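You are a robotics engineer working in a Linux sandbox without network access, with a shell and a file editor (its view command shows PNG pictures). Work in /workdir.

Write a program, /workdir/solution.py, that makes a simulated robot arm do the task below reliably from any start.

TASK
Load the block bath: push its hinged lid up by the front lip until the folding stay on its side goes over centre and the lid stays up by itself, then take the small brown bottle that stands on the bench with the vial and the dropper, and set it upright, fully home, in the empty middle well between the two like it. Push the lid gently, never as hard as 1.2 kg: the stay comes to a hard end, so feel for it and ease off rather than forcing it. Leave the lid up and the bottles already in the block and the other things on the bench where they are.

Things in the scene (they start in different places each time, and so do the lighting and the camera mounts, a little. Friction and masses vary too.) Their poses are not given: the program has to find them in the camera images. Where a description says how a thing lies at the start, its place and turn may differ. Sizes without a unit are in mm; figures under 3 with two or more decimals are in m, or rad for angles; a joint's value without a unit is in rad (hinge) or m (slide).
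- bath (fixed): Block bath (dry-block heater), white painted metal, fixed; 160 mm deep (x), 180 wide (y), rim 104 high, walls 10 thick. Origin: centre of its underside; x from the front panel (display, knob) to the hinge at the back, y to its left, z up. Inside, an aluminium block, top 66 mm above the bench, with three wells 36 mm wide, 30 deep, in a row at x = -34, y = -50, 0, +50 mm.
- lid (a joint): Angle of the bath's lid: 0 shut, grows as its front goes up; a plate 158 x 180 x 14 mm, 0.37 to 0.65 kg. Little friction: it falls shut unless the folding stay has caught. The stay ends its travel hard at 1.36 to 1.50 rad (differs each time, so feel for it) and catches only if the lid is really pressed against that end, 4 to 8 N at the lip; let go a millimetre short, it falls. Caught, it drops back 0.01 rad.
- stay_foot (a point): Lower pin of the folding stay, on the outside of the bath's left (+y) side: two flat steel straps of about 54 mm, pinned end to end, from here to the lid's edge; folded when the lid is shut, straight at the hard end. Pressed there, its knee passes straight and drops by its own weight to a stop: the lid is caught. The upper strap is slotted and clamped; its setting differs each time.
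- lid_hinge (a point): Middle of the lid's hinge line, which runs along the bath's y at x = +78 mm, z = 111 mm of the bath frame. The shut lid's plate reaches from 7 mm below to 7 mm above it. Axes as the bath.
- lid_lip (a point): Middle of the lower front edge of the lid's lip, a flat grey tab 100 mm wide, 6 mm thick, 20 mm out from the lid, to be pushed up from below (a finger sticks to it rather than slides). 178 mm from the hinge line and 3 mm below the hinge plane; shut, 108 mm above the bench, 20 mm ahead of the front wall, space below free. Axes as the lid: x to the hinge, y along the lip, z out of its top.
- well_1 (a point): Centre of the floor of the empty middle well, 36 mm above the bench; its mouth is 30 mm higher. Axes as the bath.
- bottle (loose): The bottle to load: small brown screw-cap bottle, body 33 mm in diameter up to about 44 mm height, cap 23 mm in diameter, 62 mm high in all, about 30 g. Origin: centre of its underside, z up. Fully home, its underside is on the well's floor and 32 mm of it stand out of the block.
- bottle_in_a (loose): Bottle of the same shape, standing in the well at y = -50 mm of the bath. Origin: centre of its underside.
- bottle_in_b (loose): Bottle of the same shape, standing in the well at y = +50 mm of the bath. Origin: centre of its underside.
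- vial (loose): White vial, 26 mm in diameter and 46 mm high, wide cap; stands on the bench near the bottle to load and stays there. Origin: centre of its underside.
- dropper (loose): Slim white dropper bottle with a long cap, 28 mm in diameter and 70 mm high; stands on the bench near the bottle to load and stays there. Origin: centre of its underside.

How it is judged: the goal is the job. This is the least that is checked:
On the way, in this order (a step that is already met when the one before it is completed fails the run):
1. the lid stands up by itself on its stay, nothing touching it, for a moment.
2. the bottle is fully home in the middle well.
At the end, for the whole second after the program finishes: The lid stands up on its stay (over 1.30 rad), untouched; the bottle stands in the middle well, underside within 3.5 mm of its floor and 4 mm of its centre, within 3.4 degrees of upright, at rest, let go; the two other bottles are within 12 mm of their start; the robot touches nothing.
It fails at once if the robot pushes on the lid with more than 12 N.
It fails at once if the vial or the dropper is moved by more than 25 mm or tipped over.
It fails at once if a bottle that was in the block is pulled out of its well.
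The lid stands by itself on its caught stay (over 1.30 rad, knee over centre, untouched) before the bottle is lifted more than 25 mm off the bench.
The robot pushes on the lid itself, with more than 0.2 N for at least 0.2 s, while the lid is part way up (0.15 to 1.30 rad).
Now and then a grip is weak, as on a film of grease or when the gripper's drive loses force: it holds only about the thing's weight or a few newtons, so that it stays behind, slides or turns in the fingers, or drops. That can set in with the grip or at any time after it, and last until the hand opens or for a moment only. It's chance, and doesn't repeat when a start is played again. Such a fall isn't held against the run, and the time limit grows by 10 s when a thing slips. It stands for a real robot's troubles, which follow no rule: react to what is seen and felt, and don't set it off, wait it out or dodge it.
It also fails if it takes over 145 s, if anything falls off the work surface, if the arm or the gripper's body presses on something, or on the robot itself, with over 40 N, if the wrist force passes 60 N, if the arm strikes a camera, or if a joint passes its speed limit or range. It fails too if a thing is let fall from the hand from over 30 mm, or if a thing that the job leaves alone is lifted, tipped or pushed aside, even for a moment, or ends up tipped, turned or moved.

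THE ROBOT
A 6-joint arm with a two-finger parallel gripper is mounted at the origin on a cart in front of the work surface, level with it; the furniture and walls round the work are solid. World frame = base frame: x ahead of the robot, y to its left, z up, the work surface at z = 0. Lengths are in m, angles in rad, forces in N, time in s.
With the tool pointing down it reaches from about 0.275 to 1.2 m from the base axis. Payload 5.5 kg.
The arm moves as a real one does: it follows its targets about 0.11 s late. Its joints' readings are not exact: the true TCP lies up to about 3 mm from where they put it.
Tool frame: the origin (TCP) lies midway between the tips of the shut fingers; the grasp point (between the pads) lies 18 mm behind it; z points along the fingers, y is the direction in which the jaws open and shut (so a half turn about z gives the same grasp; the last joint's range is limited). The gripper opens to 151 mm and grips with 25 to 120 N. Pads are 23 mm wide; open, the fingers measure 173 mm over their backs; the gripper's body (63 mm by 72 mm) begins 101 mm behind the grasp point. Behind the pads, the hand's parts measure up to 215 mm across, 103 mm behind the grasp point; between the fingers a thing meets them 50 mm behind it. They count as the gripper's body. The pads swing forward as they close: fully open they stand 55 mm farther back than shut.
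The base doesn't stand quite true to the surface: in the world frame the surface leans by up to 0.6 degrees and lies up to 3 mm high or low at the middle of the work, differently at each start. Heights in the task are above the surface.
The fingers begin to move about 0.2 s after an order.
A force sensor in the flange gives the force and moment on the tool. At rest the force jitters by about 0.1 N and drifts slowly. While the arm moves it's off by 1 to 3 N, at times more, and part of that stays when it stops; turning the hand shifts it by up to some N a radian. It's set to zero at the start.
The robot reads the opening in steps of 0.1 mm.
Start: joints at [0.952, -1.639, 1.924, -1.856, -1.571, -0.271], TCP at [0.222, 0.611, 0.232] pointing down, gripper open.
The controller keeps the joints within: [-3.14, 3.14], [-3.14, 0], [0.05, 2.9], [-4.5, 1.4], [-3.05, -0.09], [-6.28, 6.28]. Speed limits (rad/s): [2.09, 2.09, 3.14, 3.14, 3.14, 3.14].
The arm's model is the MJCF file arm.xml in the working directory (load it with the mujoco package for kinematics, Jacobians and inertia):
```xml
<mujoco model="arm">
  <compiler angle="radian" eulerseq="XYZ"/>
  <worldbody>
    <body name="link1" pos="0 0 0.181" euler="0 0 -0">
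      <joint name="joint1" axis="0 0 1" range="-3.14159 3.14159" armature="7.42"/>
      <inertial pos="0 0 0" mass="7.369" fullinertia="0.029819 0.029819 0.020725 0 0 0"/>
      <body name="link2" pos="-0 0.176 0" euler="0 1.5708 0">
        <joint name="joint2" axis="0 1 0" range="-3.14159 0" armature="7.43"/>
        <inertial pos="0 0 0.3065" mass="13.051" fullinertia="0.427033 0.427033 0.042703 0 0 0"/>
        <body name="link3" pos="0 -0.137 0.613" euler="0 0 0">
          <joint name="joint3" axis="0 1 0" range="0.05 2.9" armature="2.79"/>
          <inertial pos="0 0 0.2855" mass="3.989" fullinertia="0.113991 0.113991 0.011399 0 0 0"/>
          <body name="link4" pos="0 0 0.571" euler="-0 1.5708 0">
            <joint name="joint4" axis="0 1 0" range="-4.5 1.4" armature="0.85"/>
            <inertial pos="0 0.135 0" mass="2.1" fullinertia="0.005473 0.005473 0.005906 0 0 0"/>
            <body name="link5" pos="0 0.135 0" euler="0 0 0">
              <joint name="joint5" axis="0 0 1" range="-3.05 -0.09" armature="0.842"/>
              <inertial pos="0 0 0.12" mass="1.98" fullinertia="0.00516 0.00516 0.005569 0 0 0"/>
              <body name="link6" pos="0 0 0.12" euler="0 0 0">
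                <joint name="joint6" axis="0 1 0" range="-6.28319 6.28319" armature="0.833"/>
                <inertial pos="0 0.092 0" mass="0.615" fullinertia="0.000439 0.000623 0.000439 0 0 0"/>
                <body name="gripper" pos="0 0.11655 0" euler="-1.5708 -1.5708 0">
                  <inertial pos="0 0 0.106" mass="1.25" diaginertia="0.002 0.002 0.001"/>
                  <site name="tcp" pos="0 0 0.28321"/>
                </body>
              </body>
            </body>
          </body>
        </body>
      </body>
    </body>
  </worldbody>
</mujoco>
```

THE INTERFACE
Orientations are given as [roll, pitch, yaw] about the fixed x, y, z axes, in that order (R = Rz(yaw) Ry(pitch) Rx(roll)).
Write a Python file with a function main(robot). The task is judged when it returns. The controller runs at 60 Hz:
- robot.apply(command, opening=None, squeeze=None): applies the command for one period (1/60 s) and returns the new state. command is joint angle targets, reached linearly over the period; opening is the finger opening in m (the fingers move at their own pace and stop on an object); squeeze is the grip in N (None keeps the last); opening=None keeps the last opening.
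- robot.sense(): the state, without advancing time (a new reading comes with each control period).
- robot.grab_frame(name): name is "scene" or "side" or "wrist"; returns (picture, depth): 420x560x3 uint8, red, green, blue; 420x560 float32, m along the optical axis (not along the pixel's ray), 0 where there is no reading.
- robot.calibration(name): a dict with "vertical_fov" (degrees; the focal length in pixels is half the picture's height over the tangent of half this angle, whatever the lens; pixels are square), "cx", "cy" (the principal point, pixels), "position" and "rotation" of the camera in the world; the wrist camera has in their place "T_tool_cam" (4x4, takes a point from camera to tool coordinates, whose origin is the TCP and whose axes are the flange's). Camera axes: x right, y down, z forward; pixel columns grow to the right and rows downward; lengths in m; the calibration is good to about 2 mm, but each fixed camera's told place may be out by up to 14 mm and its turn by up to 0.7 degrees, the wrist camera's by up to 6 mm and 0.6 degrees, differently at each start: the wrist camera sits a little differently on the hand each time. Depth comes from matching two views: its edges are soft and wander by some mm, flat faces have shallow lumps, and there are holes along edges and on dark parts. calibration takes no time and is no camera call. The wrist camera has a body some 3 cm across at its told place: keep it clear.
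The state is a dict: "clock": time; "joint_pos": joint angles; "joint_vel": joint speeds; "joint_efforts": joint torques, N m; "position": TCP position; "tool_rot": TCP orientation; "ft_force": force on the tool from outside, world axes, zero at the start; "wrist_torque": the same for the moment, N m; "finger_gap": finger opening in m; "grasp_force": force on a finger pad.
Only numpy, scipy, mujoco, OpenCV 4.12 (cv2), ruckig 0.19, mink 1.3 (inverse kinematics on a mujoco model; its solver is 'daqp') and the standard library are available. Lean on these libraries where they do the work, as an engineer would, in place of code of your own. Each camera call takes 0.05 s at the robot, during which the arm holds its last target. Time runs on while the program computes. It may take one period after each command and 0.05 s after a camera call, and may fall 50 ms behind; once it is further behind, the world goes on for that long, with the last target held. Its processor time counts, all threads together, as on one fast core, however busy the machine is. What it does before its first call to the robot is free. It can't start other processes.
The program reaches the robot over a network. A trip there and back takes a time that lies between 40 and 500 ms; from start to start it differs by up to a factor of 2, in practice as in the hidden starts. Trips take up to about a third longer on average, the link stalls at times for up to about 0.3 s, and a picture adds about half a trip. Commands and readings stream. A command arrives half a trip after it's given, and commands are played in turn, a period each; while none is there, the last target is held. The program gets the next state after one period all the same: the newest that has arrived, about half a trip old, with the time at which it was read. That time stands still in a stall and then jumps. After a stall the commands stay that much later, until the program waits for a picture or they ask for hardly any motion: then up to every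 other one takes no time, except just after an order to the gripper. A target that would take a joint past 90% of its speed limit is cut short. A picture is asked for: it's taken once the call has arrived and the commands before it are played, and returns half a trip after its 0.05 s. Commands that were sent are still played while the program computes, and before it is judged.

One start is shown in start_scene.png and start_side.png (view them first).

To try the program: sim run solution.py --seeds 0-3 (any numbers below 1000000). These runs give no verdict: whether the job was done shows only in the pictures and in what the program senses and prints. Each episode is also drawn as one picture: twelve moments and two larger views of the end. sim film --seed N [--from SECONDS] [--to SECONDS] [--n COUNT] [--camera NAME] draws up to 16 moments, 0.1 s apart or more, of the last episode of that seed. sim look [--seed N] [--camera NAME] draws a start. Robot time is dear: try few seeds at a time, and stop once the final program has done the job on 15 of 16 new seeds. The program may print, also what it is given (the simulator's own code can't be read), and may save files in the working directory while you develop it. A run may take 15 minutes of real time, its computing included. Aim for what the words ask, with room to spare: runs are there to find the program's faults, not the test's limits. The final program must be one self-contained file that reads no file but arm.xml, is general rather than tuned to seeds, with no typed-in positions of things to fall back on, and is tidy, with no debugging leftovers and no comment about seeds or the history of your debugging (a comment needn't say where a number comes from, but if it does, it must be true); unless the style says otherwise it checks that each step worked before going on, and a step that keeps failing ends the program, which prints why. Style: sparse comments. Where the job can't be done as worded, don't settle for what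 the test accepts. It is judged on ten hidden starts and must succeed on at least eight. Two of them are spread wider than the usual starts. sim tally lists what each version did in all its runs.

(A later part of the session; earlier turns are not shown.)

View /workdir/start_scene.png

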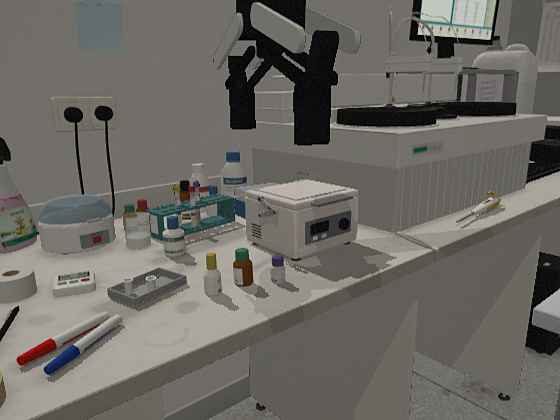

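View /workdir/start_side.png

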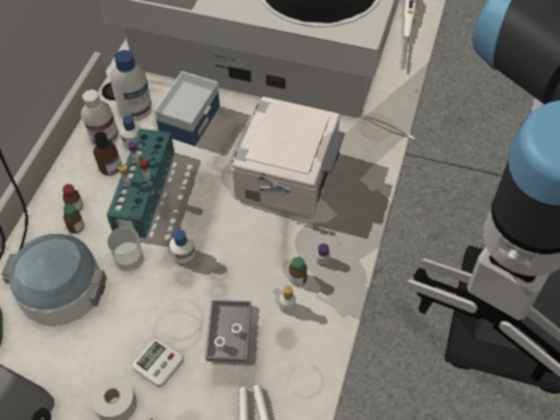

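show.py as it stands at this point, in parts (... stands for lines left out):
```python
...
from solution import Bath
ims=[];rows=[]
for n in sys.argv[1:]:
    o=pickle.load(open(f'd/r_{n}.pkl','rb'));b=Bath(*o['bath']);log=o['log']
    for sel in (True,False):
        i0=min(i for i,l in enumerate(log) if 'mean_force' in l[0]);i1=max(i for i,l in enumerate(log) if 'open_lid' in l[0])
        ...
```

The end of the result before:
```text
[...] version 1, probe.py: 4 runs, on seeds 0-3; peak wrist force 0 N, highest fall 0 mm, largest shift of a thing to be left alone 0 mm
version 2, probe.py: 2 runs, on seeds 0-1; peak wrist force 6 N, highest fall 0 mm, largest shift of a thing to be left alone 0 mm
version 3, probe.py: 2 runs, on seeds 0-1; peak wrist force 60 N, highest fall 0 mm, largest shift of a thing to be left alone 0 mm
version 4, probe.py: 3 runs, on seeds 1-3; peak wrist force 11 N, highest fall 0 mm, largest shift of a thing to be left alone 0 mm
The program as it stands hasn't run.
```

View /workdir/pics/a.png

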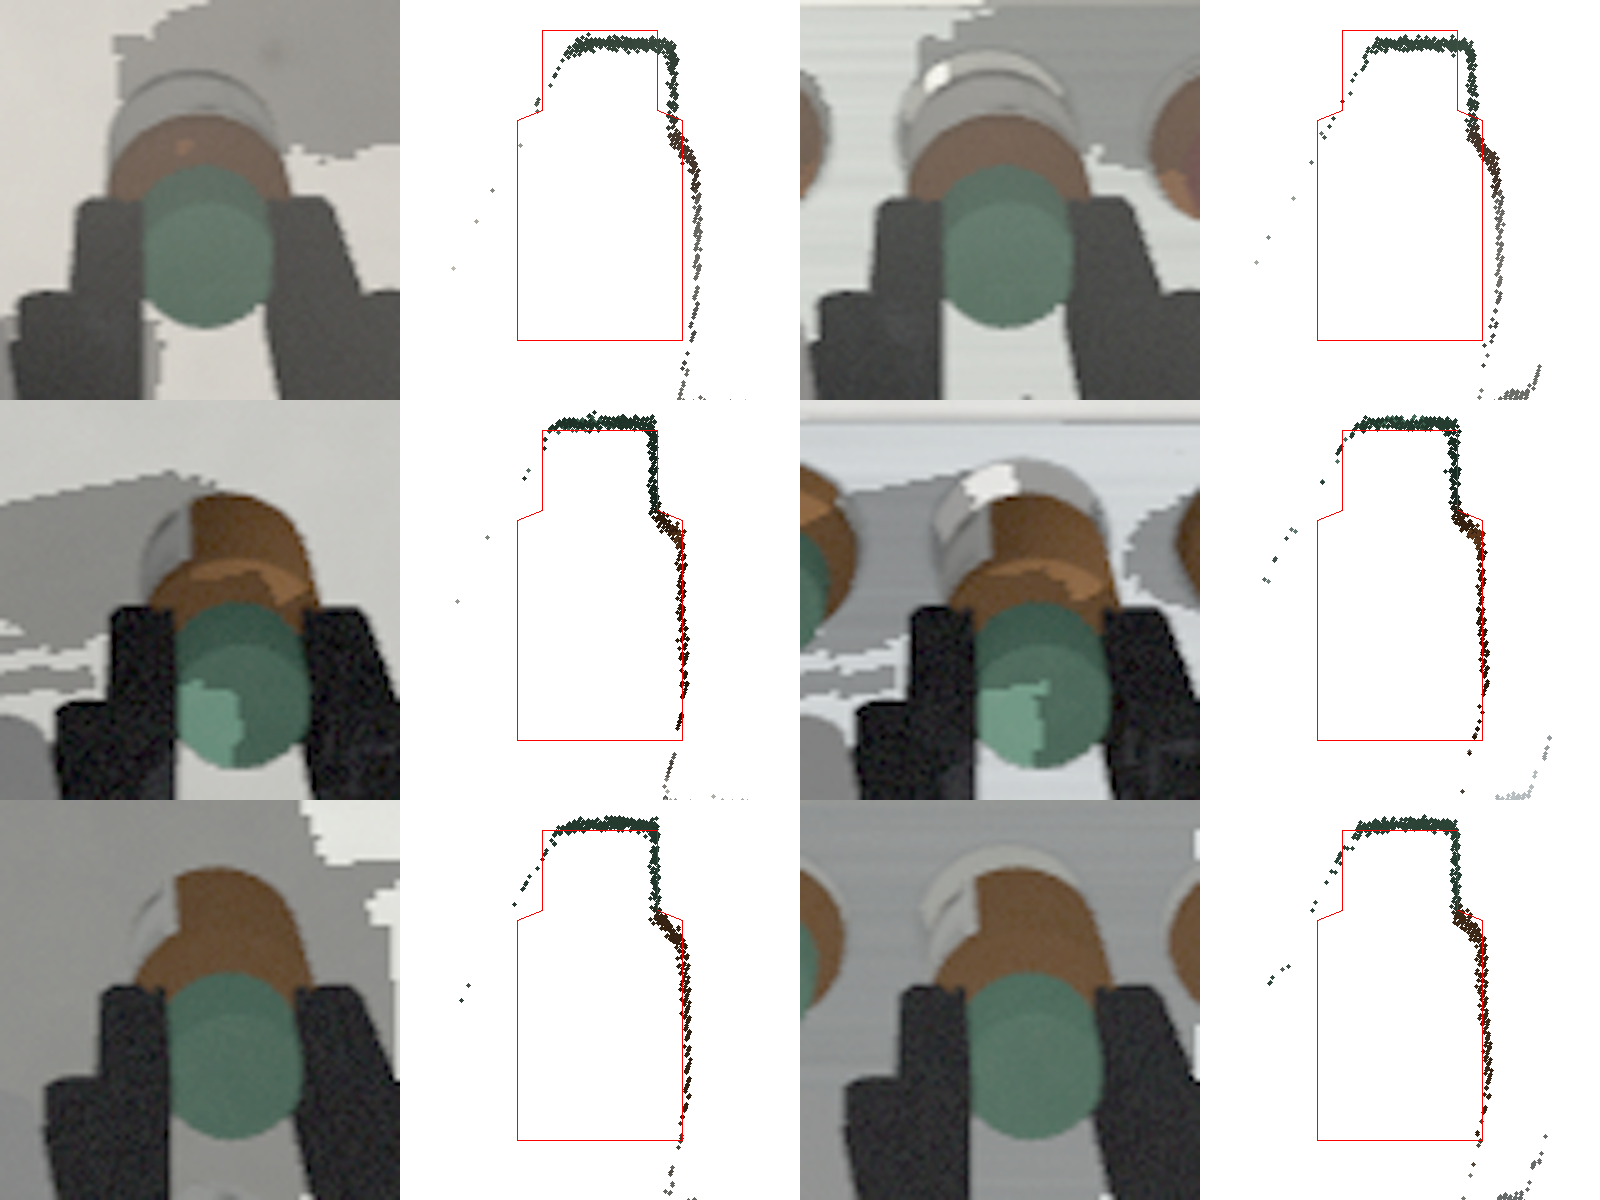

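```bash
cd /workdir; cat > solution.py <<'E'
"""Load the block bath: push the lid up onto its stay, then stand the brown bottle in the middle well."""
from itertools import product

import cv2
import mink
import mujoco
import numpy as np
from ruckig import InputParameter, Ruckig, Trajectory
from scipy import ndimage
from scipy.optimize import least_squares
from scipy.spatial import KDTree
from scipy.spatial.transform import Rotation

cv2.setNumThreads(1)

DT = 1 / 60
X, Y, Z = np.eye(3)

# In the bath's frame.
BATH_FRONT, BATH_SIDE, RIM, BLOCK_TOP = -0.080, 0.090, 0.104, 0.066
LID_TOP, LID_DEPTH, LIP_RADIUS, LIP_SIDE = 0.118, 0.158, 0.178, 0.050
HINGE = np.array([0.078, 0.0, 0.111])
WELL = np.array([-0.034, 0.0, 0.036])
FULL_WELLS = WELL + np.outer([-0.050, 0.050], Y)

# Measured from the bottle's underside; the outline is (radius, height).
OUTLINE = np.array([[0, 0], [0.0165, 0], [0.0165, 0.040], [0.0112, 0.045], [0.0112, 0.062], [0, 0.062]])
CAP_MIDDLE, CAP_GRIP, BODY_GRIP = 0.054, 0.048, 0.028
SQUEEZE = 30


class Failure(Exception):
    pass


def unit(v):
    return v / np.linalg.norm(v)


def turn(axis, angle):
    return Rotation.from_rotvec(np.asarray(axis) * angle).as_matrix()


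def degrees_between(a, b):
    return np.degrees(np.arccos(np.clip(a @ b, -1, 1)))


def align(a, b):
    """The smallest rotation that takes direction a to b."""
    return Rotation.align_vectors([b], [a])[0].as_matrix()


def pointing_down(yaw):
    """Tool rotation with the fingers down and the camera's side towards the given heading."""
    return turn(Z, yaw) @ np.diag([1.0, -1.0, -1.0])


def profile(distance, speed, accel):
    """Fractions of a jerk-limited rest-to-rest move, one for each control period."""
    if distance < 1e-6:
        return np.ones(1)
    inp, traj = InputParameter(1), Trajectory(1)
    inp.current_position, inp.target_position = [0.0], [distance]
    inp.max_velocity, inp.max_acceleration, inp.max_jerk = [speed], [accel], [8 * accel]
    Ruckig(1).calculate(inp, traj)
    times = np.minimum(np.arange(1, np.ceil(traj.duration / DT) + 1) * DT, traj.duration)
    return np.array([traj.at_time(t)[0][0] for t in times]) / distance


# ---------------------------------------------------------------- motion

class Arm:
    LOW = np.array([-3.14, -3.14, 0.05, -4.5, -3.05, -6.28]) + 0.04
    HIGH = np.array([3.14, 0.0, 2.9, 1.4, -0.09, 6.28]) - 0.04
    RATE = 0.65 * np.array([2.09, 2.09, 3.14, 3.14, 3.14, 3.14])

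    def __init__(self, robot):
        self.config = mink.Configuration(mujoco.MjModel.from_xml_path("arm.xml"))
        self.task = mink.FrameTask("tcp", "site", position_cost=1.0, orientation_cost=0.3)
        self.robot = robot
        self.state = robot.sense()
        self.q = np.array(self.state["joint_pos"])
        self.config.update(self.q)
        pose = self.config.get_transform_frame_to_world("tcp", "site")
        self.p, self.R = pose.translation().copy(), pose.rotation().as_matrix()
        self.mount_fix = np.eye(4)

    @property
    def force(self):
        return np.array(self.state["ft_force"])

    @property
    def position(self):
        return np.array(self.state["position"])

    @property
    def gap(self):
        return self.state["finger_gap"]

    def empty(self):
        return self.gap < 0.014

    def inverse(self, p, R, seed):
        """Joint angles near the seed for a tool pose, or None if out of range."""
        self.config.update(seed)
        self.task.set_target(mink.SE3.from_rotation_and_translation(mink.SO3.from_matrix(R), p))
        for _ in range(30):
            step = mink.solve_ik(self.config, [self.task], 1.0, "daqp", damping=1e-7, limits=[])
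            size = np.abs(step).max()
            self.config.integrate_inplace(step, min(1.0, 0.4 / max(size, 1e-9)))
            if size < 1e-3:
                q = self.config.q.copy()
                return q if np.all(q > self.LOW) and np.all(q < self.HIGH) else None
        return None

    def links(self, q):
        """Points along the upper arm and along the forearm and wrist."""
        self.config.update(q)
        at, axes = self.config.data.xpos, self.config.data.xmat.reshape(-1, 3, 3)
        upper = np.linspace(at[2], at[2] + 0.613 * axes[2][:, 2], 12)
        return upper, np.vstack([np.linspace(at[3], at[4], 8), at[5:8]])

    def trace(self, waypoints, start=None):
        """(p, R, q) at short intervals along straight moves, or None if the arm cannot follow."""
        poses = [start or (self.p, self.R, self.q)]
        for p, R in waypoints:
            p0, R0, q = poses[-1]
            rotvec = Rotation.from_matrix(R @ R0.T).as_rotvec()
            count = 1 + int(max(np.linalg.norm(p - p0) / 0.02, np.linalg.norm(rotvec) / 0.12))
            for s in np.arange(1, count + 1) / count:
                pose = p0 + s * (p - p0), turn(rotvec, s) @ R0
                q = self.inverse(*pose, q)
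                if q is None or np.abs(q - poses[-1][2]).max() > 0.5:
                    return None
                poses.append((*pose, q))
        return poses

    def step(self, p=None, R=None, **grip):
        """One control period, towards a new pose if one is given."""
        if p is not None:
            R = self.R if R is None else R
            q = self.inverse(p, R, self.q)
            if q is None:
                raise Failure("a pose on the way is out of the arm's reach")
            self.q, self.p, self.R = q, np.array(p), R
        self.state = self.robot.apply(self.q, **grip)

    def move(self, p, R=None, speed=0.3, accel=0.9, watch=None):
        """Straight move. Brakes and returns False as soon as watch() is true."""
        p0, R0 = self.p, self.R
        R = R0 if R is None else R
        poses = self.trace([(p, R)])
        if poses is None:
            raise Failure("a move is out of the arm's reach")
        joint_time = (np.abs(np.diff([q for _, _, q in poses], axis=0)) / self.RATE).max() * (len(poses) - 1)
        rotvec = Rotation.from_matrix(R @ R0.T).as_rotvec()
        s, pace = 0.0, 1.0
        for ds in np.diff(profile(max(np.linalg.norm(p - p0), joint_time * speed), speed, accel), prepend=0):
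            if pace < 1 or (watch is not None and watch()):
                pace -= 0.02 / speed
                if pace <= 0:
                    break
            s += pace * ds
            self.step(p0 + s * (p - p0), turn(rotvec, s) @ R0)
        return pace == 1

    def feel(self, path, length, direction, lead, threshold, watch=None):
        """Creep along path(s) until resistance rises; returns s and the force just before contact, if any.

        The target never leads the newest reading by more than `lead`, which bounds the
        force of a contact however late the readings come.
        """
        s, places, forces = 0.0, [], []
        rest = self.mean_force(0.15)
        for _ in range(round(40 / DT)):
            ahead = (self.p - self.position) @ direction
            if (s >= length and ahead < 0.0003) or (watch is not None and watch()):
                return s, None
            s = min(s + 2 * lead * DT * np.clip(4 * (1 - ahead / lead), 0, 1), length)
            self.step(path(s))
            places.append(self.position @ direction)
            forces.append(self.force)
            behind = places[-1] - np.array(places)
            free = (behind > 0.0012) & (behind < 0.004)
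            if free.any():
                rest = np.median(np.array(forces)[free], axis=0)
            change = np.mean(forces[-4:], axis=0) - rest
            if -change @ direction > threshold or np.linalg.norm(change) > 2.5 * threshold:
                return s, rest
        raise Failure("the arm does not advance")

    def lower(self, direction, length, lead):
        """Creep along a line with the bottle; returns the contact force, or None if there was no contact."""
        start = self.p
        _, rest = self.feel(lambda s: start + s * direction, length, direction, lead, 2.5, self.empty)
        return None if rest is None else self.force - rest

    def guard(self, limit):
        """A watch that trips when the force leaves its present value by more than the limit."""
        rest, level = self.mean_force(0.12), 0.0

        def tripped():
            nonlocal level
            level += 0.3 * (np.linalg.norm(self.force - rest) - level)
            return level > limit
        return tripped

    def mean_force(self, seconds):
        samples, end = {}, self.state["clock"] + seconds
        while self.state["clock"] < end:
            self.step()
            samples[self.state["clock"]] = self.force
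        return np.mean(list(samples.values()), axis=0)

    def wait(self, seconds, until=None):
        end = self.state["clock"] + seconds
        while self.state["clock"] < end and not (until is not None and until()):
            self.step()

    def settle(self):
        self.wait(2.5, lambda: np.abs(self.state["joint_pos"] - self.q).max() < 4e-4
                  and np.abs(self.state["joint_vel"]).max() < 6e-3)

    def fingers(self, opening):
        self.step(opening=opening)
        self.wait(3.0, lambda: abs(self.gap - opening) < 0.0025)
        if abs(self.gap - opening) > 0.004:
            raise Failure("the fingers do not reach their opening")

    def look(self, name="wrist"):
        if name == "wrist":
            self.settle()
        picture, depth = self.robot.grab_frame(name)
        self.state = self.robot.sense()
        return View(picture, depth, self.robot.calibration(name), self.state, self.mount_fix)


# ---------------------------------------------------------------- vision

class View:
    """One picture with its camera pose and a world point for each pixel."""

    def __init__(self, picture, depth, calibration, state, mount_fix):
        self.raw = (picture, depth, calibration, state)
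        self.picture, self.depth = picture, depth
        self.focal = picture.shape[0] / 2 / np.tan(np.radians(calibration["vertical_fov"]) / 2)
        self.centre = np.array([calibration["cx"], calibration["cy"]])
        self.tcp = np.array(state["position"])
        self.tool = Rotation.from_euler("xyz", state["tool_rot"]).as_matrix()
        if "T_tool_cam" in calibration:
            self.mount = mount_fix @ calibration["T_tool_cam"]
            self.R, self.origin = self.tool @ self.mount[:3, :3], self.tcp + self.tool @ self.mount[:3, 3]
        else:
            self.R = Rotation.from_euler("xyz", calibration["rotation"]).as_matrix()
            self.origin = np.array(calibration["position"])
        rows, cols = np.indices(depth.shape)
        self.points = self.origin + self.rays(np.dstack([cols, rows])) * depth[..., None]
        jump = cv2.morphologyEx(depth, cv2.MORPH_GRADIENT, np.ones((3, 3), np.uint8))
        self.valid = (depth > 0) & (jump < 0.03 * depth)

    def rays(self, pixels):
        return (pixels - self.centre) / self.focal @ self.R[:, :2].T + self.R[:, 2]

    def without_hand(self):
        """Points of a wrist view, less those that may belong to the hand."""
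        points = self.points[self.valid]
        x, y, z = ((points - self.tcp) @ self.tool).T
        return points[(z > 0.015) | (np.abs(x) > 0.06) | (np.abs(y) > self.raw[3]["finger_gap"] / 2 + 0.055)]


class Bath:
    def __init__(self, origin, yaw, up):
        y = unit(np.cross(up, turn(Z, yaw) @ X))
        self.origin, self.up, self.R = origin, up, np.column_stack([np.cross(y, up), y, up])
        self.hand = self.R @ pointing_down(np.pi)

    def world(self, point):
        return self.origin + point @ self.R.T

    def local(self, point):
        return (point - self.origin) @ self.R

    def height(self, point):
        return (point - self.origin) @ self.up

    def covers(self, point, margin=0.0):
        return np.all(np.abs(self.local(point)[..., :2]) < [margin - BATH_FRONT, margin + BATH_SIDE], axis=-1)


def fit_bench(view):
    """Plane z = a x + b y + c through the bench top."""
    pts = view.points[::4, ::4][view.valid[::4, ::4]]
    pts = pts[np.abs(pts[:, 2]) < 0.04]
    counts, edges = np.histogram(pts[:, 2], 20)
    plane = np.array([0, 0, edges[counts.argmax()] + 0.002])
    design = np.c_[pts[:, :2], np.ones(len(pts))]
    for band in (0.012, 0.008, 0.005, 0.003):
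        near = np.abs(pts[:, 2] - design @ plane) < band
        plane = np.linalg.lstsq(design[near], pts[near, 2], rcond=None)[0]
    return plane


def heights(points, plane):
    return points[..., 2] - points[..., :2] @ plane[:2] - plane[2]


def find_lid(view):
    """Rough centre and heading of the shut lid, from the flat patch of its size and height."""
    cell = 0.004
    xy = view.points[view.valid & (np.abs(heights(view.points, fit_bench(view)) - LID_TOP) < 0.009)][:, :2]
    xy = xy[np.linalg.norm(xy, axis=1) < 1.3]
    if len(xy) < 100:
        return None
    index = ((xy - xy.min(0)) / cell).astype(int) + 5
    grid = np.zeros(index.max(0) + 6, np.uint8)
    grid[tuple(index.T)] = 1
    grid = cv2.morphologyEx(grid, cv2.MORPH_CLOSE, np.ones((3, 3), np.uint8))
    grid = cv2.morphologyEx(grid, cv2.MORPH_OPEN, cv2.getStructuringElement(cv2.MORPH_ELLIPSE, (11, 11)))
    labels, _ = ndimage.label(grid)
    areas = np.bincount(labels.ravel(), minlength=2)[1:] * cell ** 2 / (LID_DEPTH * 2 * BATH_SIDE)
    best = np.abs(areas - 1).argmin()
    if not 0.5 < areas[best] < 1.5:
        return None
    centre, _, angle = cv2.minAreaRect(xy[labels[tuple(index.T)] == best + 1].astype(np.float32))
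    return np.array(centre), np.radians((angle + 45) % 90 - 45)


def lid_outline(view, centre, yaw):
    """Place and heading of the bath, from the shut lid's outline in a view from above."""
    plane = fit_bench(view)
    mask = ((view.depth > 0) & (np.abs(heights(view.points, plane) - LID_TOP) < 0.015)
            & (np.linalg.norm(view.points[..., :2] - centre, axis=-1) < 0.17))
    mask = cv2.morphologyEx(mask.astype(np.uint8), cv2.MORPH_CLOSE, np.ones((3, 3), np.uint8))
    solid = cv2.morphologyEx(mask, cv2.MORPH_OPEN, np.ones((7, 7), np.uint8))
    contours = cv2.findContours(solid, cv2.RETR_EXTERNAL, cv2.CHAIN_APPROX_NONE)[0]
    if not contours:
        raise Failure("the wrist camera does not see the lid")
    cols, rows = max(contours, key=cv2.contourArea)[:, 0].T
    edge = view.points[rows, cols, :2][view.depth[rows, cols] > 0]

    def misfit(pose):
        x, y = ((edge - pose[:2]) @ turn(Z, pose[2])[:2, :2]).T
        plate = np.maximum(np.maximum(BATH_FRONT - x, x - HINGE[0]), np.abs(y) - BATH_SIDE)
        lip = np.maximum(np.maximum(HINGE[0] - LIP_RADIUS - x, x), np.abs(y) - LIP_SIDE)
        return np.minimum(plate, lip) - pose[3]

    def fit(pose):
        for scale in (0.01, 0.001):
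            pose = least_squares(misfit, pose, loss="cauchy", f_scale=scale, x_scale=[1, 1, 10, 1], max_nfev=30).x
        return np.mean(np.abs(misfit(pose)) < 0.003), pose

    share, pose = max((fit(np.r_[centre, yaw + a, 0.0]) for a in (0, -0.35, 0.35)), key=lambda f: f[0])
    if share < 0.6:
        raise Failure("the outline seen is not that of the shut lid")
    return np.r_[pose[:2], pose[:2] @ plane[:2] + plane[2]], pose[2]


def calibrate(views, centre, yaw):
    """Bath pose and camera mount correction from two views half a turn apart, where mount errors change sign."""
    tool, camera = views[0].tool, views[0].mount[:3, 3]
    normals = [unit(np.r_[-fit_bench(v)[:2], 1.0]) for v in views]
    up = unit(normals[0] + normals[1])
    fix = np.eye(4)
    fix[:3, :3] = align(normals[0] @ tool, up @ tool)
    fix[:3, 3] = camera - fix[:3, :3] @ camera
    (a, yaw_a), (b, yaw_b) = [lid_outline(View(*v.raw, fix), centre, yaw) for v in views]
    if np.linalg.norm(a - b) > 0.025 or abs(yaw_a - yaw_b) > 0.05:
        raise Failure("two views of the lid disagree")
    fix[:2, 3] += ((b - a) @ tool)[:2] / 2
    return Bath((a + b) / 2, (yaw_a + yaw_b) / 2, up), fix


def lid_angle(view, bath):
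    """Angle of the raised lid from its lined underside; 0 if it is not up."""
    x, y, z = (bath.local(view.points[view.valid]) - HINGE).T
    radius = np.maximum(np.hypot(x, z), 1e-3)
    angle = np.arctan2(z, -x) + 0.010 / radius
    lid = (radius > 0.05) & (radius < 0.13) & (np.abs(y) < 0.08) & (angle > 0.9) & (angle < 1.7)
    return np.median(angle[lid]) if lid.sum() > 300 else 0.0


def green_caps(view):
    """For each green patch of a cap's size: the cap's middle and the ray through the patch's middle."""
    mask = cv2.inRange(cv2.cvtColor(view.picture, cv2.COLOR_RGB2HSV), (55, 60, 20), (83, 255, 255))
    mask = cv2.morphologyEx(mask, cv2.MORPH_OPEN, np.ones((3, 3), np.uint8))
    count, labels, stats, middles = cv2.connectedComponentsWithStats(mask)
    caps = []
    for i in 1 + np.flatnonzero(stats[1:, cv2.CC_STAT_AREA] >= 20):
        depths = view.depth[(labels == i) & (view.depth > 0)]
        if len(depths) >= 10:
            depth, ray = np.median(depths), view.rays(middles[i])
            if 1.2e-4 < stats[i, cv2.CC_STAT_AREA] * (depth / view.focal) ** 2 < 9e-4:
                caps.append((view.origin + ray * (depth + 0.008), ray))
    return caps


class Bottle:
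    def __init__(self, foot, axis):
        self.foot, self.axis = foot, axis

    def at(self, height):
        return self.foot + height * self.axis

    def distance(self, points):
        """Signed distance of points from the surface."""
        h = (points - self.foot) @ self.axis
        r = np.linalg.norm(points - self.foot - np.outer(h, self.axis), axis=1)
        offset, side = np.c_[r, h][:, None] - OUTLINE[:-1], np.diff(OUTLINE, axis=0)
        along = np.clip((offset * side).sum(-1) / (side ** 2).sum(-1), 0, 1)
        distance = np.linalg.norm(offset - along[..., None] * side, axis=-1).min(1)
        inside = r < np.interp(h, OUTLINE[1:-1, 1], OUTLINE[1:-1, 0], left=0, right=0)
        return np.where(inside, -distance, distance)

    def lowest(self, up):
        """The point on the axis's foot end, lowered to the level of the bottle's lowest edge."""
        return self.foot - OUTLINE[1, 0] * np.sqrt(max(0, 1 - (self.axis @ up) ** 2)) * up


def fit_bottle(points, cap, axes, free):
    """Fit the bottle's shape to points, starting at its cap. `free` lists the directions it may shift in."""
    points = points[np.linalg.norm(points - cap, axis=1) < 0.065]
    points = points[::len(points) // 1500 + 1]

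    def support(bottle):
        d = bottle.distance(points)
        return np.sum(np.abs(d) < 0.0025) - 2 * np.sum(d < -0.005)

    def refine(bottle):
        for band, scale in ((0.007, 0.002), (0.003, 0.0007)):
            # Depth is smeared along the underside's edge, so the foot end is left out.
            near = points[(np.abs(bottle.distance(points)) < band) & ((points - bottle.foot) @ bottle.axis > 0.012)]
            if len(near) < 40:
                break

            def posed(v, middle=bottle.at(CAP_MIDDLE), axis=bottle.axis):
                shift, lean = v.reshape(2, -1) @ free
                axis = unit(axis + 30 * lean)
                return Bottle(middle + shift - CAP_MIDDLE * axis, axis)

            bottle = posed(least_squares(lambda v: np.r_[posed(v).distance(near), 0.3 * v], np.zeros(2 * len(free)),
                                         loss="cauchy", f_scale=scale, x_scale=0.003, max_nfev=12).x)
        return bottle

    guesses = sorted((Bottle(cap - CAP_MIDDLE * a, a) for a in axes), key=support)[-3:]
    best = max(map(refine, guesses), key=support)
    return best if support(best) > 60 else None


def bottle_in_hand(view):
    """The held bottle in the tool's frame, or None if it cannot be made out."""
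    caps = [(cap - view.tcp) @ view.tool for cap, _ in green_caps(view)]
    caps = [cap * [1, 0, 1] for cap in caps if abs(cap[1]) < 0.01 and np.linalg.norm(cap) < 0.045]
    if not caps:
        return None
    points = (view.points[view.valid] - view.tcp) @ view.tool
    points = points[(np.abs(points[:, 1]) < 0.008) & (points[:, 2] > -0.05)]
    axes = [turn(Y, a) @ -Z for a in np.radians(np.arange(-110, 111, 10))]
    return fit_bottle(points, min(caps, key=np.linalg.norm), axes, np.array([X, Z]))


def loose_bottle(view, bath, cap, ray):
    """Pose of the bottle whose cap is seen at the given place."""
    points = view.without_hand()
    points = points[(np.linalg.norm(points - cap, axis=1) < 0.07) & (bath.height(points) > 0.005)]
    floor = BLOCK_TOP if bath.covers(cap) else 0.0
    points = points[bath.height(points) > floor + 0.004]
    for well in FULL_WELLS:
        points = points[Bottle(bath.world(well), bath.up).distance(points) > 0.004]
    axes = [bath.up] + [turn(Z, heading) @ turn(Y, lean) @ Z for lean, heading in
                        product(np.radians([22, 45, 68, 90, 110]), np.radians(np.arange(0, 360, 18)))]
    bottle = fit_bottle(points, cap, axes, np.eye(3))
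    if bottle is None:
        return None
    level = bath.height(bottle.at(CAP_MIDDLE)) - CAP_MIDDLE
    for base in ([WELL[2], BLOCK_TOP] if floor else [0.0]):
        if abs(level - base) < (0.003 if floor else 0.005) and degrees_between(bottle.axis, bath.up) < 20:
            # It stands upright, and the colour picture places the cap better than depth does.
            middle = view.origin + ray * (base + CAP_MIDDLE - bath.height(view.origin)) / (ray @ bath.up)
            return Bottle(middle - CAP_MIDDLE * bath.up, bath.up)
    return bottle


# ---------------------------------------------------------------- obstacles

def thin(points, cell):
    index = np.floor(points / cell).astype(np.int64)
    return points[np.unique(index @ [1 << 40, 1 << 20, 1], return_index=True)[1]]


def hand_boxes(opening):
    """Middles and half sizes of boxes that enclose the hand and its camera."""
    half = opening / 2
    return np.array([[(0, 0, -0.0175), (0.012, half + 0.012, 0.0175)],
                     [(0, 0, -0.0425), (0.015, half + 0.024, 0.0075)],
                     [(0, 0, -0.090), (0.022, half + 0.036, 0.040)],
                     [(0, 0, -0.260), (0.045, 0.045, 0.141)],
                     [(0.075, -0.016, -0.225), (0.045, 0.025, 0.025)]])


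class Scene:
    """What the hand and arm have to keep clear of."""
    CORNERS = np.array(list(product((-1, 1), repeat=3)))

    def __init__(self, bath, views, cap):
        self.bath = bath
        points = np.vstack([view.without_hand() for view in views])
        points = points[np.linalg.norm((points - cap)[:, :2], axis=1) < 0.6]
        self.bench = KDTree(thin(points[np.abs(bath.height(points)) < 0.004], 0.005))
        self.seen = np.empty((0, 3))
        self.model = np.empty((0, 3))
        self.add(points, cap)

    def add(self, points, cap):
        """Take in what stands on the bench, except the bath and the bottle that stands under the cap."""
        apart = np.linalg.norm((points - cap)[:, :2], axis=1)
        keep = (self.bath.height(points) > 0.008) & ~self.bath.covers(points, 0.024) & (apart > 0.032) & (apart < 0.6)
        points = np.vstack([self.seen, thin(points[keep], 0.005)])
        self.seen = thin(points, 0.005)
        self.points = np.vstack([self.seen, self.model])
        self.tree = KDTree(self.points)

    def add_bath(self, angle):
        """Take in the open bath: walls, panel, stay, lid and the two bottles in the block."""
        def sheet(xs, ys, zs):
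            ranges = [np.linspace(a, b, 1 + int(abs(b - a) / 0.005)) for a, b in (xs, ys, zs)]
            return np.array(list(product(*ranges)))

        front, side, wall = BATH_FRONT, BATH_SIDE, (0.02, RIM)
        parts = [sheet((x, x), (-side, side), wall) for x in (front, front + 0.01, -front - 0.01)]
        parts += [sheet((front, -front), (y, y), wall) for y in (-side, 0.01 - side, side - 0.01, side)]
        parts.append(sheet((front - 0.014,) * 2, (-0.07, 0.07), (0.03, 0.07)))
        parts.append(sheet((-0.005, 0.08), (side + 0.012,) * 2, (0.07, 0.18)))
        parts.append(HINGE + sheet((-LIP_RADIUS, 0), (-side, side), (-0.01, -0.01)) @ turn(Y, angle).T)
        ring = np.array([turn(Z, a) @ X for a in np.radians(np.arange(0, 360, 20))])
        parts += [well + r * ring + h * Z for well in FULL_WELLS for r, h in (*OUTLINE[2:], (0.0112, CAP_MIDDLE))]
        self.model = self.bath.world(np.vstack(parts))
        self.points = np.vstack([self.seen, self.model])
        self.tree = KDTree(self.points)

    def clearance(self, p, R, opening, held=None):
        """Room round the hand and what it holds, bar a stray point."""
        near = self.points[self.tree.query_ball_point(p - 0.16 * R[:, 2], 0.27)]
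        local, boxes = (near - p) @ R, hand_boxes(opening)
        room = np.linalg.norm(np.maximum(np.abs(local - boxes[:, :1]) - boxes[:, 1:], 0), axis=-1).min(0)
        if held is not None:
            close = np.linalg.norm(local, axis=1) < 0.1
            room[close] = np.minimum(room[close], held.distance(local[close]))
        corners = (boxes[1:, :1] + boxes[1:, 1:] * self.CORNERS).reshape(-1, 3)
        return min(np.partition(np.r_[room, 1, 1], 1)[1], self.bath.height(p + corners @ R.T).min())

    def arm_is_clear(self, arm, q):
        upper, lower = arm.links(q)
        folded = np.linalg.norm(upper[:, None] - lower[-3:], axis=-1).min() < 0.145
        return not folded and lower[:, 2].min() > 0.08 and self.tree.query(lower, 3)[0][:, -1].min() > 0.075

    def route(self, arm, p, R, opening, held=None, start=None):
        """Waypoints to a pose and the state at their end: straight, round the bath's front or higher up."""
        start = start or (arm.p, arm.R, arm.q)
        p0, R0, _ = start

        def via(point, level, front):
            x, y, z = self.bath.local(point)
            return self.bath.world(np.array([min(x, front), y, max(z, level)]))

        ways = [[(p, R)]]
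        for level, front in product((0.19, 0.26, 0.37), (1.0, -0.06, -0.13)):
            ways.append([(via(p0, level, 1.0), R0), (via(p0, level, front), R0),
                         (via(p, level, front), R), (via(p, level, 1.0), R), (p, R)])
        # Where an end of the way is itself tight, the way may be as tight.
        need = min(0.018, 0.8 * self.clearance(p0, R0, opening, held), 0.8 * self.clearance(p, R, opening, held))
        for way in ways:
            poses = arm.trace(way, start)
            if poses and all(self.clearance(a, b, opening, held) >= need and self.arm_is_clear(arm, q)
                             for a, b, q in poses[1:]):
                return way, poses[-1]
        return None, None

    def travel(self, arm, p, R, opening, held=None):
        """Returns False if there is no way, or if the held bottle is lost on it."""
        way, _ = self.route(arm, p, R, opening, held)
        return way is not None and follow(arm, way, arm.empty if held else None)


def follow(arm, way, watch=None):
    return all(arm.move(p, R, watch=watch) for p, R in way)


# ---------------------------------------------------------------- survey

def survey(arm):
    """Finds the bath, calibrates the wrist camera, and tells the bottle's cap from other green things."""
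    lid, caps = None, []
    for name in ("side", "scene", "side"):
        view = arm.look(name)
        lid = lid or find_lid(view)
        if not caps:
            plane = fit_bench(view)
            caps = [cap for cap, _ in green_caps(view) if abs(heights(cap, plane) - CAP_MIDDLE) < 0.02]
        if lid and caps:
            break
    else:
        raise Failure("the fixed cameras do not show the bath and the bottle")
    centre, yaw = lid
    # Bottles like it stand at the back of the bench; the one to load is the nearest.
    cap, *others = sorted(caps, key=lambda c: np.linalg.norm(c[:2]))
    views = []
    for heading in (yaw, yaw + np.pi - 0.002):
        R = pointing_down(heading)
        arm.move(np.r_[centre, 0.25] - 0.01 * R[:, 0], R, speed=0.4, accel=1.2)
        views.append(arm.look())
    arm.step(opening=0.0, squeeze=60)
    bath, arm.mount_fix = calibrate(views, centre, yaw)
    views = [View(*view.raw, arm.mount_fix) for view in views]
    closer = [c for view in views for c, _ in green_caps(view) if np.linalg.norm(c - cap) < 0.05]
    cap = np.mean(closer, axis=0) if closer else cap
    return Scene(bath, views, cap), cap, others


# ---------------------------------------------------------------- lid

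class LidPath:
    """Fingertip path that rolls on the lip, with the hand at a fixed slant so that the force reading holds."""
    SLOPE = np.radians(38)
    BITE = 0.015
    EASE_OUT = 0.003
    HALF_TIP = 0.011
    RADIUS = LIP_RADIUS - BITE + EASE_OUT

    def __init__(self, arm, scene):
        self.bath = bath = scene.bath
        along = np.array([np.cos(self.SLOPE), 0, -np.sin(self.SLOPE)])
        upper = np.array([np.sin(self.SLOPE), 0, np.cos(self.SLOPE)])
        # The hand swings to the left as far as it takes to keep the elbow from folding up.
        for elbow, swing in product((2.72, 2.82), np.radians(np.arange(10, 61, 5))):
            z = along * np.cos(swing) - Y * np.sin(swing)
            self.R = bath.R @ np.column_stack([-upper, np.cross(upper, z), z])
            self.corner = self.HALF_TIP * (upper + np.sin(swing) * along)
            self.ready = self.point(0) - bath.R @ [0.03, 0, 0.012]
            self.approach = [(self.ready + 0.08 * Z, self.R), (self.ready, self.R)]
            poses = arm.trace(self.approach)
            if (poses and poses[-1][2][2] < elbow and scene.arm_is_clear(arm, poses[-1][2])
                    and scene.clearance(self.ready, self.R, 0.0) > 0.005):
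                return
        raise Failure("the lip is out of reach")

    def normal(self, angle):
        return self.bath.R @ [np.sin(angle), 0, np.cos(angle)]

    def point(self, angle):
        """Until the lid is as steep as the hand, the lip's edge rides on the finger; then the tip bears on the lip."""
        def outward(a):
            return np.array([-np.cos(a), 0, np.sin(a)])

        bite = self.BITE - self.EASE_OUT * min(angle / self.SLOPE, 1.0)
        tip = HINGE + LIP_RADIUS * outward(angle) - bite * outward(max(angle, self.SLOPE)) - self.corner
        return self.bath.world(tip) - 0.003 * self.normal(angle)

    def lift(self, arm, end, watch):
        for s in profile(end, 0.25, 0.4):
            arm.step(self.point(s * end))
            if watch():
                return False
        return True


def press_on_stop(arm, path, start, push):
    """Feel for the stay's end and load it with `push` N in small steps. Returns the angle of the end."""
    stiffness = 3600.0
    normal = path.normal(1.43)
    s, rest = arm.feel(lambda s: path.point(start + s / path.RADIUS), (1.56 - start) * path.RADIUS,
                       normal, lead=0.0015, threshold=2.2)
    if rest is None:
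        raise Failure("the end of the stay was not felt")
    arm.wait(2.0, lambda: (arm.p - arm.position) @ normal < 0.0003)
    end = None
    for _ in range(10):
        arm.wait(0.2)
        load = arm.mean_force(0.25) - rest
        pressing = -load @ normal
        if pressing < 1.0:
            return press_on_stop(arm, path, start + s / path.RADIUS, push)
        end = end or start + (s - pressing / stiffness) / path.RADIUS
        missing = min(push - pressing, push + 0.7 - np.linalg.norm(load))
        if missing < 0.25:
            arm.wait(0.4)
            return end
        advance = min(missing, 2.5) / stiffness
        sideways = load + pressing * normal
        goal = arm.position @ normal + 0.7 * advance
        arm.move(arm.p + advance * normal + sideways / (3 * stiffness), speed=0.004)
        arm.wait(2.0, lambda: arm.position @ normal > goal)
    raise Failure("the lid does not take up the load at the end of the stay")


def open_lid(arm, scene):
    bath, path = scene.bath, LidPath(arm, scene)
    follow(arm, path.approach)
    arm.fingers(0.0)
    arm.settle()
    jammed = arm.guard(7.5)
    angle = 1.29
    if not (arm.move(path.point(0) - 0.012 * Z, speed=0.02, watch=jammed)
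            and arm.move(path.point(0), speed=0.02, watch=jammed)
            and path.lift(arm, angle, jammed)):
        raise Failure("the lid resists on its way up")
    for push in (8.1, 8.8, 9.4):
        arm.settle()
        end = press_on_stop(arm, path, angle, push)
        # Drawn back only a little, the finger still carries the lid if the stay has not caught.
        arm.move(path.point(end - 0.09), speed=0.02)
        seen = lid_angle(arm.look(), bath)
        if seen > end - 0.055:
            print(f"The lid stands on its stay at about {seen:.2f} rad.")
            arm.move(arm.p - bath.R @ [0.09, 0, 0])
            scene.add_bath(seen)
            return
        if seen == 0:
            raise Failure("the lid has slipped off the finger")
        print(f"The stay did not catch at {push} N.")
        angle = end - 0.035
        arm.move(path.point(angle), speed=0.015)
    raise Failure("the stay does not catch")


# ---------------------------------------------------------------- bottle

class Loader:
    OPEN = 0.046

    def __init__(self, arm, scene, cap, other_caps):
        self.arm, self.scene, self.bath = arm, scene, scene.bath
        self.up = scene.bath.up
        self.expected = cap
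        self.other_caps = other_caps
        self.spot = None

    def run(self):
        for attempt in range(7):
            bottle = self.find()
            if self.is_home(bottle):
                print("The bottle is home in the middle well.")
                return
            if attempt == 6:
                break
            held = self.pick(bottle)
            if held and self.is_sound(held):
                held = self.insert(held)
            if held:
                print("Setting the bottle down to take it afresh.")
                self.set_down(held)
            self.expected = self.arm.p
            self.withdraw()
        raise Failure("the bottle keeps getting away")

    def is_home(self, bottle):
        offset = self.bath.local(bottle.foot) - WELL
        return np.linalg.norm(offset[:2]) < 0.004 and abs(offset[2]) < 0.003

    @staticmethod
    def is_sound(held):
        """Whether the bottle hangs straight enough, and deep enough in the fingers, to go into the well."""
        return degrees_between(held.axis, -Z) < 6 and CAP_GRIP - 0.007 < held.foot[2] < CAP_GRIP + 0.007

    def candidates(self, view):
        def is_known(cap):
            in_block = np.linalg.norm(self.bath.local(cap) - CAP_MIDDLE * Z - FULL_WELLS, axis=1).min() < 0.016
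            return in_block or any(np.linalg.norm(cap - other) < 0.05 for other in self.other_caps)

        caps = [c for c in green_caps(view) if not is_known(c[0]) and 0 < self.bath.height(c[0]) < 0.16
                and np.linalg.norm((c[0] - self.expected)[:2]) < 0.4]
        return sorted(caps, key=lambda c: np.linalg.norm((c[0] - self.expected)[:2]))

    def look_at(self, place):
        """Look from over a place; returns the view and the bottle, if it is in sight."""
        arm, bath = self.arm, self.bath
        x, y, _ = bath.local(place)
        stations = [(x, y, 0.18), (min(x, -0.04), y, 0.2), (x, y, 0.33)]
        for p in bath.world(np.array(stations)):
            if self.scene.clearance(p, bath.hand, self.OPEN) > 0.015 and self.scene.travel(arm, p, bath.hand, self.OPEN):
                view = arm.look()
                bottles = (loose_bottle(view, bath, *cap) for cap in self.candidates(view))
                return view, next(filter(None, bottles), None)
        return None, None

    def places(self):
        yield self.expected
        for name in ("side", "scene"):
            yield from (cap for cap, _ in self.candidates(self.arm.look(name)))
        yield self.bath.origin
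        yield from (self.expected + 0.13 * step for step in (Y, X, -X, -Y))

    def find(self):
        self.arm.step(opening=self.OPEN)
        for place in self.places():
            view, bottle = self.look_at(place)
            for _ in range(3):
                if bottle is None:
                    break
                near = np.linalg.norm((bottle.foot - view.tcp)[:2]) < 0.05
                if bottle.axis is self.up and near:
                    break
                # Look again from close by, until it has stopped rolling.
                before = bottle.foot
                self.expected = bottle.at(BODY_GRIP)
                view, bottle = self.look_at(self.expected)
                if bottle and np.linalg.norm(bottle.foot - before) < 0.004:
                    break
            if bottle:
                if self.spot is None:
                    self.spot = bottle.foot
                    self.scene.add(view.without_hand(), bottle.foot)
                return bottle
        raise Failure("the bottle is nowhere to be seen")

    def grasps(self, bottle):
        """(cost, position, rotation): by the cap along the axis, or else aslant by the body."""
        lean = degrees_between(bottle.axis, self.up)
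        if lean < 40:
            for spin in np.radians(np.arange(-90, 91, 15)):
                R = align(self.up, bottle.axis) @ turn(self.up, spin) @ self.bath.hand
                yield 0.002 * abs(spin), bottle.at(CAP_GRIP), R
        if lean > 15:
            across = unit(np.cross(self.up, bottle.axis))
            for slant, side, roll in product((45, 55, 65, 90), (1, -1), (0, -0.25, 0.25)):
                if abs(lean - slant) < 47 and (slant < 90 or self.bath.covers(bottle.foot)):
                    y = turn(bottle.axis, roll) @ across
                    z = turn(y, -np.radians(slant)) @ -bottle.axis
                    R = np.column_stack([np.cross(side * y, z), side * y, z])
                    cost = 0.0002 * abs(slant - 55) + 0.012 * abs(roll) + (0.01 if slant == 90 else 0)
                    cost += 0.001 * Rotation.from_matrix(R @ self.bath.hand.T).magnitude()
                    yield cost, bottle.at(BODY_GRIP) + (0.006 - 0.008 * abs(roll)) * z, R

    def reach(self, options, opening, retreat, held=None):
        """Of (cost, position, rotation) options, the roomiest one in reach, with the way to its stand-off."""
        ranked = []
        for cost, p, R in options:
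            room = min(self.scene.clearance(p + s * retreat(R), R, opening) for s in (0, 0.5, 1))
            if room > 0.003:
                ranked.append((cost - min(room, 0.014), p, R))
        for _, p, R in sorted(ranked, key=lambda option: option[0])[:25]:
            poses = self.arm.trace([(p, R)])
            if poses and not self.scene.arm_is_clear(self.arm, poses[-1][2]):
                continue
            way, end = self.scene.route(self.arm, p + retreat(R), R, opening, held)
            if way and self.arm.trace([(p, R)], end):
                return way, p, R
        raise Failure("the hand finds no room at the bottle")

    def measure(self, assumed):
        """The bottle's pose in the hand, or None if the hand is empty."""
        if self.arm.empty():
            return None
        view = self.arm.look()
        return None if self.arm.empty() else bottle_in_hand(view) or assumed

    def pick(self, bottle):
        """Grip the bottle and raise it a little. Returns its pose in the hand, or None if it stayed behind."""
        arm = self.arm
        way, p, R = self.reach(self.grasps(bottle), self.OPEN, lambda R: -0.04 * R[:, 2])
        follow(arm, way)
        arm.fingers(self.OPEN)
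        arm.settle()
        bumped = arm.guard(6.0)
        arm.move(p, speed=0.03, watch=bumped)
        arm.settle()
        if bumped() or np.linalg.norm(arm.p - p) > 0.002:
            print("The fingers met something on the way to the bottle.")
            return None
        arm.step(opening=0.0, squeeze=SQUEEZE)
        arm.wait(2.5, lambda: arm.state["grasp_force"] > 0.8 * SQUEEZE)
        arm.wait(0.15)
        if arm.empty() or arm.state["grasp_force"] < 0.4 * SQUEEZE:
            print("The grip did not take.")
            return None
        arm.move(p + 0.015 * self.up, speed=0.05)
        held = self.measure(Bottle((bottle.foot - p) @ R, bottle.axis @ R))
        if held is None:
            print("The bottle stayed behind.")
        return held

    def hand_pose(self, held, foot, R):
        """Tool pose, near the rotation R, that has the held bottle upright with its underside at `foot`."""
        R = align(R @ held.axis, self.up) @ R
        return foot - R @ held.foot, R

    def insert(self, held):
        """Put the bottle into the well. Returns its pose in the hand if it has to be taken afresh, else None."""
        arm, bath, up = self.arm, self.bath, self.up
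        mouth = bath.world(np.r_[WELL[:2], BLOCK_TOP])
        carry = RIM + 0.022
        over = self.hand_pose(held, mouth + (carry - BLOCK_TOP) * up, bath.hand)
        rise = max(0.0, bath.height(over[0] - arm.p + bath.origin))
        if not (arm.move(arm.p + rise * up, watch=arm.empty) and self.scene.travel(arm, *over, 0.023, held)
                and arm.move(*self.hand_pose(held, mouth + 0.016 * up, bath.hand), speed=0.1, watch=arm.empty)):
            if not arm.empty():
                raise Failure("there is no clear way to the well")
        for shift in 0.0014 * np.array([0 * X, X, -X, Y, -Y, 2 * X, -2 * X]):
            held = self.measure(held)
            if held is None or not self.is_sound(held):
                break
            arm.move(*self.hand_pose(held, mouth + bath.R @ shift + 0.004 * up, bath.hand), speed=0.03)
            arm.settle()
            if self.slide_home(held) or arm.empty():
                return None
            print("The bottle met the block; trying again.")
            arm.move(self.hand_pose(held, mouth + 0.008 * up, arm.R)[0], speed=0.03)
        if held is None:
            print("The bottle slipped out of the hand.")
        return held

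    def slide_home(self, held):
        """Lower the bottle through the mouth to the floor, giving way to the well's sides."""
        arm = self.arm

        def above_floor():
            return self.bath.height(arm.p + arm.R @ held.foot) - WELL[2]

        nudges = 0
        for level, lead in ((0.026, 0.0012), (0.004, 0.0025), (-0.003, 0.001)):
            while above_floor() > level + 1e-4 and not arm.empty():
                load = arm.lower(-self.up, above_floor() - level, lead)
                if load is None:
                    break
                if above_floor() < 0.003:
                    return True
                sideways = load - (load @ self.up) * self.up
                if np.linalg.norm(sideways) < 1.5 or nudges == 4:
                    return False
                nudges += 1
                arm.move(arm.p + lead * self.up + 0.0006 * unit(sideways), speed=0.02)
                arm.settle()
        return True

    def free_spots(self):
        """Places on the bench, at or near where the bottle stood, with bare bench round them."""
        ring = np.array([self.bath.R @ turn(Z, a) @ X for a in np.radians(np.arange(0, 360, 45))])
        yield self.spot
        for spot in np.vstack([self.spot + 0.05 * ring, self.spot + 0.1 * ring]):
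            if (self.scene.bench.query(spot + 0.035 * ring)[0].max() < 0.012
                    and self.scene.tree.query(spot + 0.025 * self.up)[0] > 0.05):
                yield spot

    def set_down(self, held):
        """Stand the bottle on the bench, or lay it there if it is held too squarely to be stood up."""
        arm, up = self.arm, self.up
        slant = degrees_between(held.axis, -Z)
        options = []
        for spot, spin in product(self.free_spots(), np.radians(np.arange(-180, 180, 20))):
            R = turn(up, spin) @ self.bath.hand
            if slant < 75:
                p, R = self.hand_pose(held, spot, R)
            else:
                R = align(R @ held.axis, unit(np.cross(np.cross(up, R @ held.axis), up))) @ R
                p = spot + OUTLINE[1, 0] * up - R @ held.at(BODY_GRIP)
            # A slanted hand should lean to the left, clear of both the bath and the arm itself.
            cost = 0.02 * np.linalg.norm(spot - self.spot) + 0.01 * R[:, 2] @ unit(Y - 0.5 * X)
            options.append((cost + 0.001 * Rotation.from_matrix(R @ arm.R.T).magnitude(), p, R))
        way, p, R = self.reach(options, self.OPEN, lambda R: 0.02 * up, held)
        if follow(arm, way, arm.empty):
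            held_now = self.measure(held)
            if held_now:
                lowest = min(self.bath.height(p + R @ held_now.at(h)) for h in (0, BODY_GRIP))
                lowest -= OUTLINE[1, 0] * np.linalg.norm(np.cross(R @ held_now.axis, up))
                arm.move(p + (0.005 - lowest) * up, speed=0.03)
                arm.settle()
                arm.lower(-up, 0.01, 0.0015)

    def withdraw(self):
        """Let go, and back off along the fingers."""
        arm = self.arm
        arm.fingers(min(max(arm.gap + 0.012, 0.034), self.OPEN))
        arm.move(arm.p - 0.05 * arm.R[:, 2], speed=0.15)


def main(robot):
    arm = Arm(robot)
    try:
        scene, cap, other_caps = survey(arm)
        open_lid(arm, scene)
        Loader(arm, scene, cap, other_caps).run()
    except Failure as reason:
        print(f"Stopped: {reason}.")
E
python - <<'E'
s=open('/workdir/solution.py').read()
i=s.index("    def lowest(self, up):");j=s.index("def fit_bottle")
s=s[:i].rstrip()+"\n\n\n"+s[j:]
s=s.replace("bath.height(over[0] - arm.p + bath.origin)","(over[0] - arm.p) @ up")
open('/workdir/solution.py','w').write(s)
E
cat > t8.py <<'E'
from solution import *
import pickle,sys,time
np.set_printoptions(precision=4,suppress=True,linewidth=170)
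for n in sys.argv[1:]:
    o=pickle.load(open(f'd/r_{n}.pkl','rb'));V=[View(*raw,fix) for _,raw,fix in o['views']]
    t=time.time();c,yaw=find_lid(V[0]);b,fix=calibrate(V[1:3],c,yaw);print(n,b.origin-o['bath'][0],time.time()-t)
    for k in (-3,-2):
        t=time.time();h=bottle_in_hand(V[k]);print(' held',h.foot,h.axis,time.time()-t)
    for k in (-4,-1):
      for cap,ray in green_caps(V[k]):
        t=time.time();h=loose_bottle(V[k],b,cap,ray);print(' loose',b.local(cap),h and (b.local(h.foot),h.axis@b.R),time.time()-t)
    class Rb:
        def sense(s): return o['views'][2][1][3]
    a=Arm(Rb());cap=[c for c,_ in green_caps(V[-4])];cap=min(cap,key=lambda c:np.linalg.norm(c-V[-4].tcp))
    t=time.time();sc=Scene(b,[View(*v.raw,fix) for v in V[1:3]],cap);print(len(sc.points),time.time()-t)
    t=time.time();p=LidPath(a,sc);sc.add_bath(1.35);print(p.R[:,2]@b.R,time.time()-t)
    t=time.time();print(sc.clearance(b.world(WELL+.048*Z),b.hand,.035),sc.clearance(b.world(WELL+.14*Z),b.hand,.046),time.time()-t)
    a.p,a.R,a.q=a.trace([(cap+.12*Z,b.hand)])[-1]
    t=time.time();w,e=sc.route(a,b.world(WELL+.138*Z),b.hand,.023,h);print(w and len(w),time.time()-t)
E
python t8.py 0.6339 0.6179 0.6063
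```

```text
0.6339 [ 0.0001 -0.0001 -0.    ] 0.17495942115783691
Traceback (most recent call last):
  File "/workdir/t8.py", line 8, in <module>
    t=time.time();h=bottle_in_hand(V[k]);print(' held',h.foot,h.axis,time.time()-t)
                                                       ^^^^^^
AttributeError: 'NoneType' object has no attribute 'foot'
```

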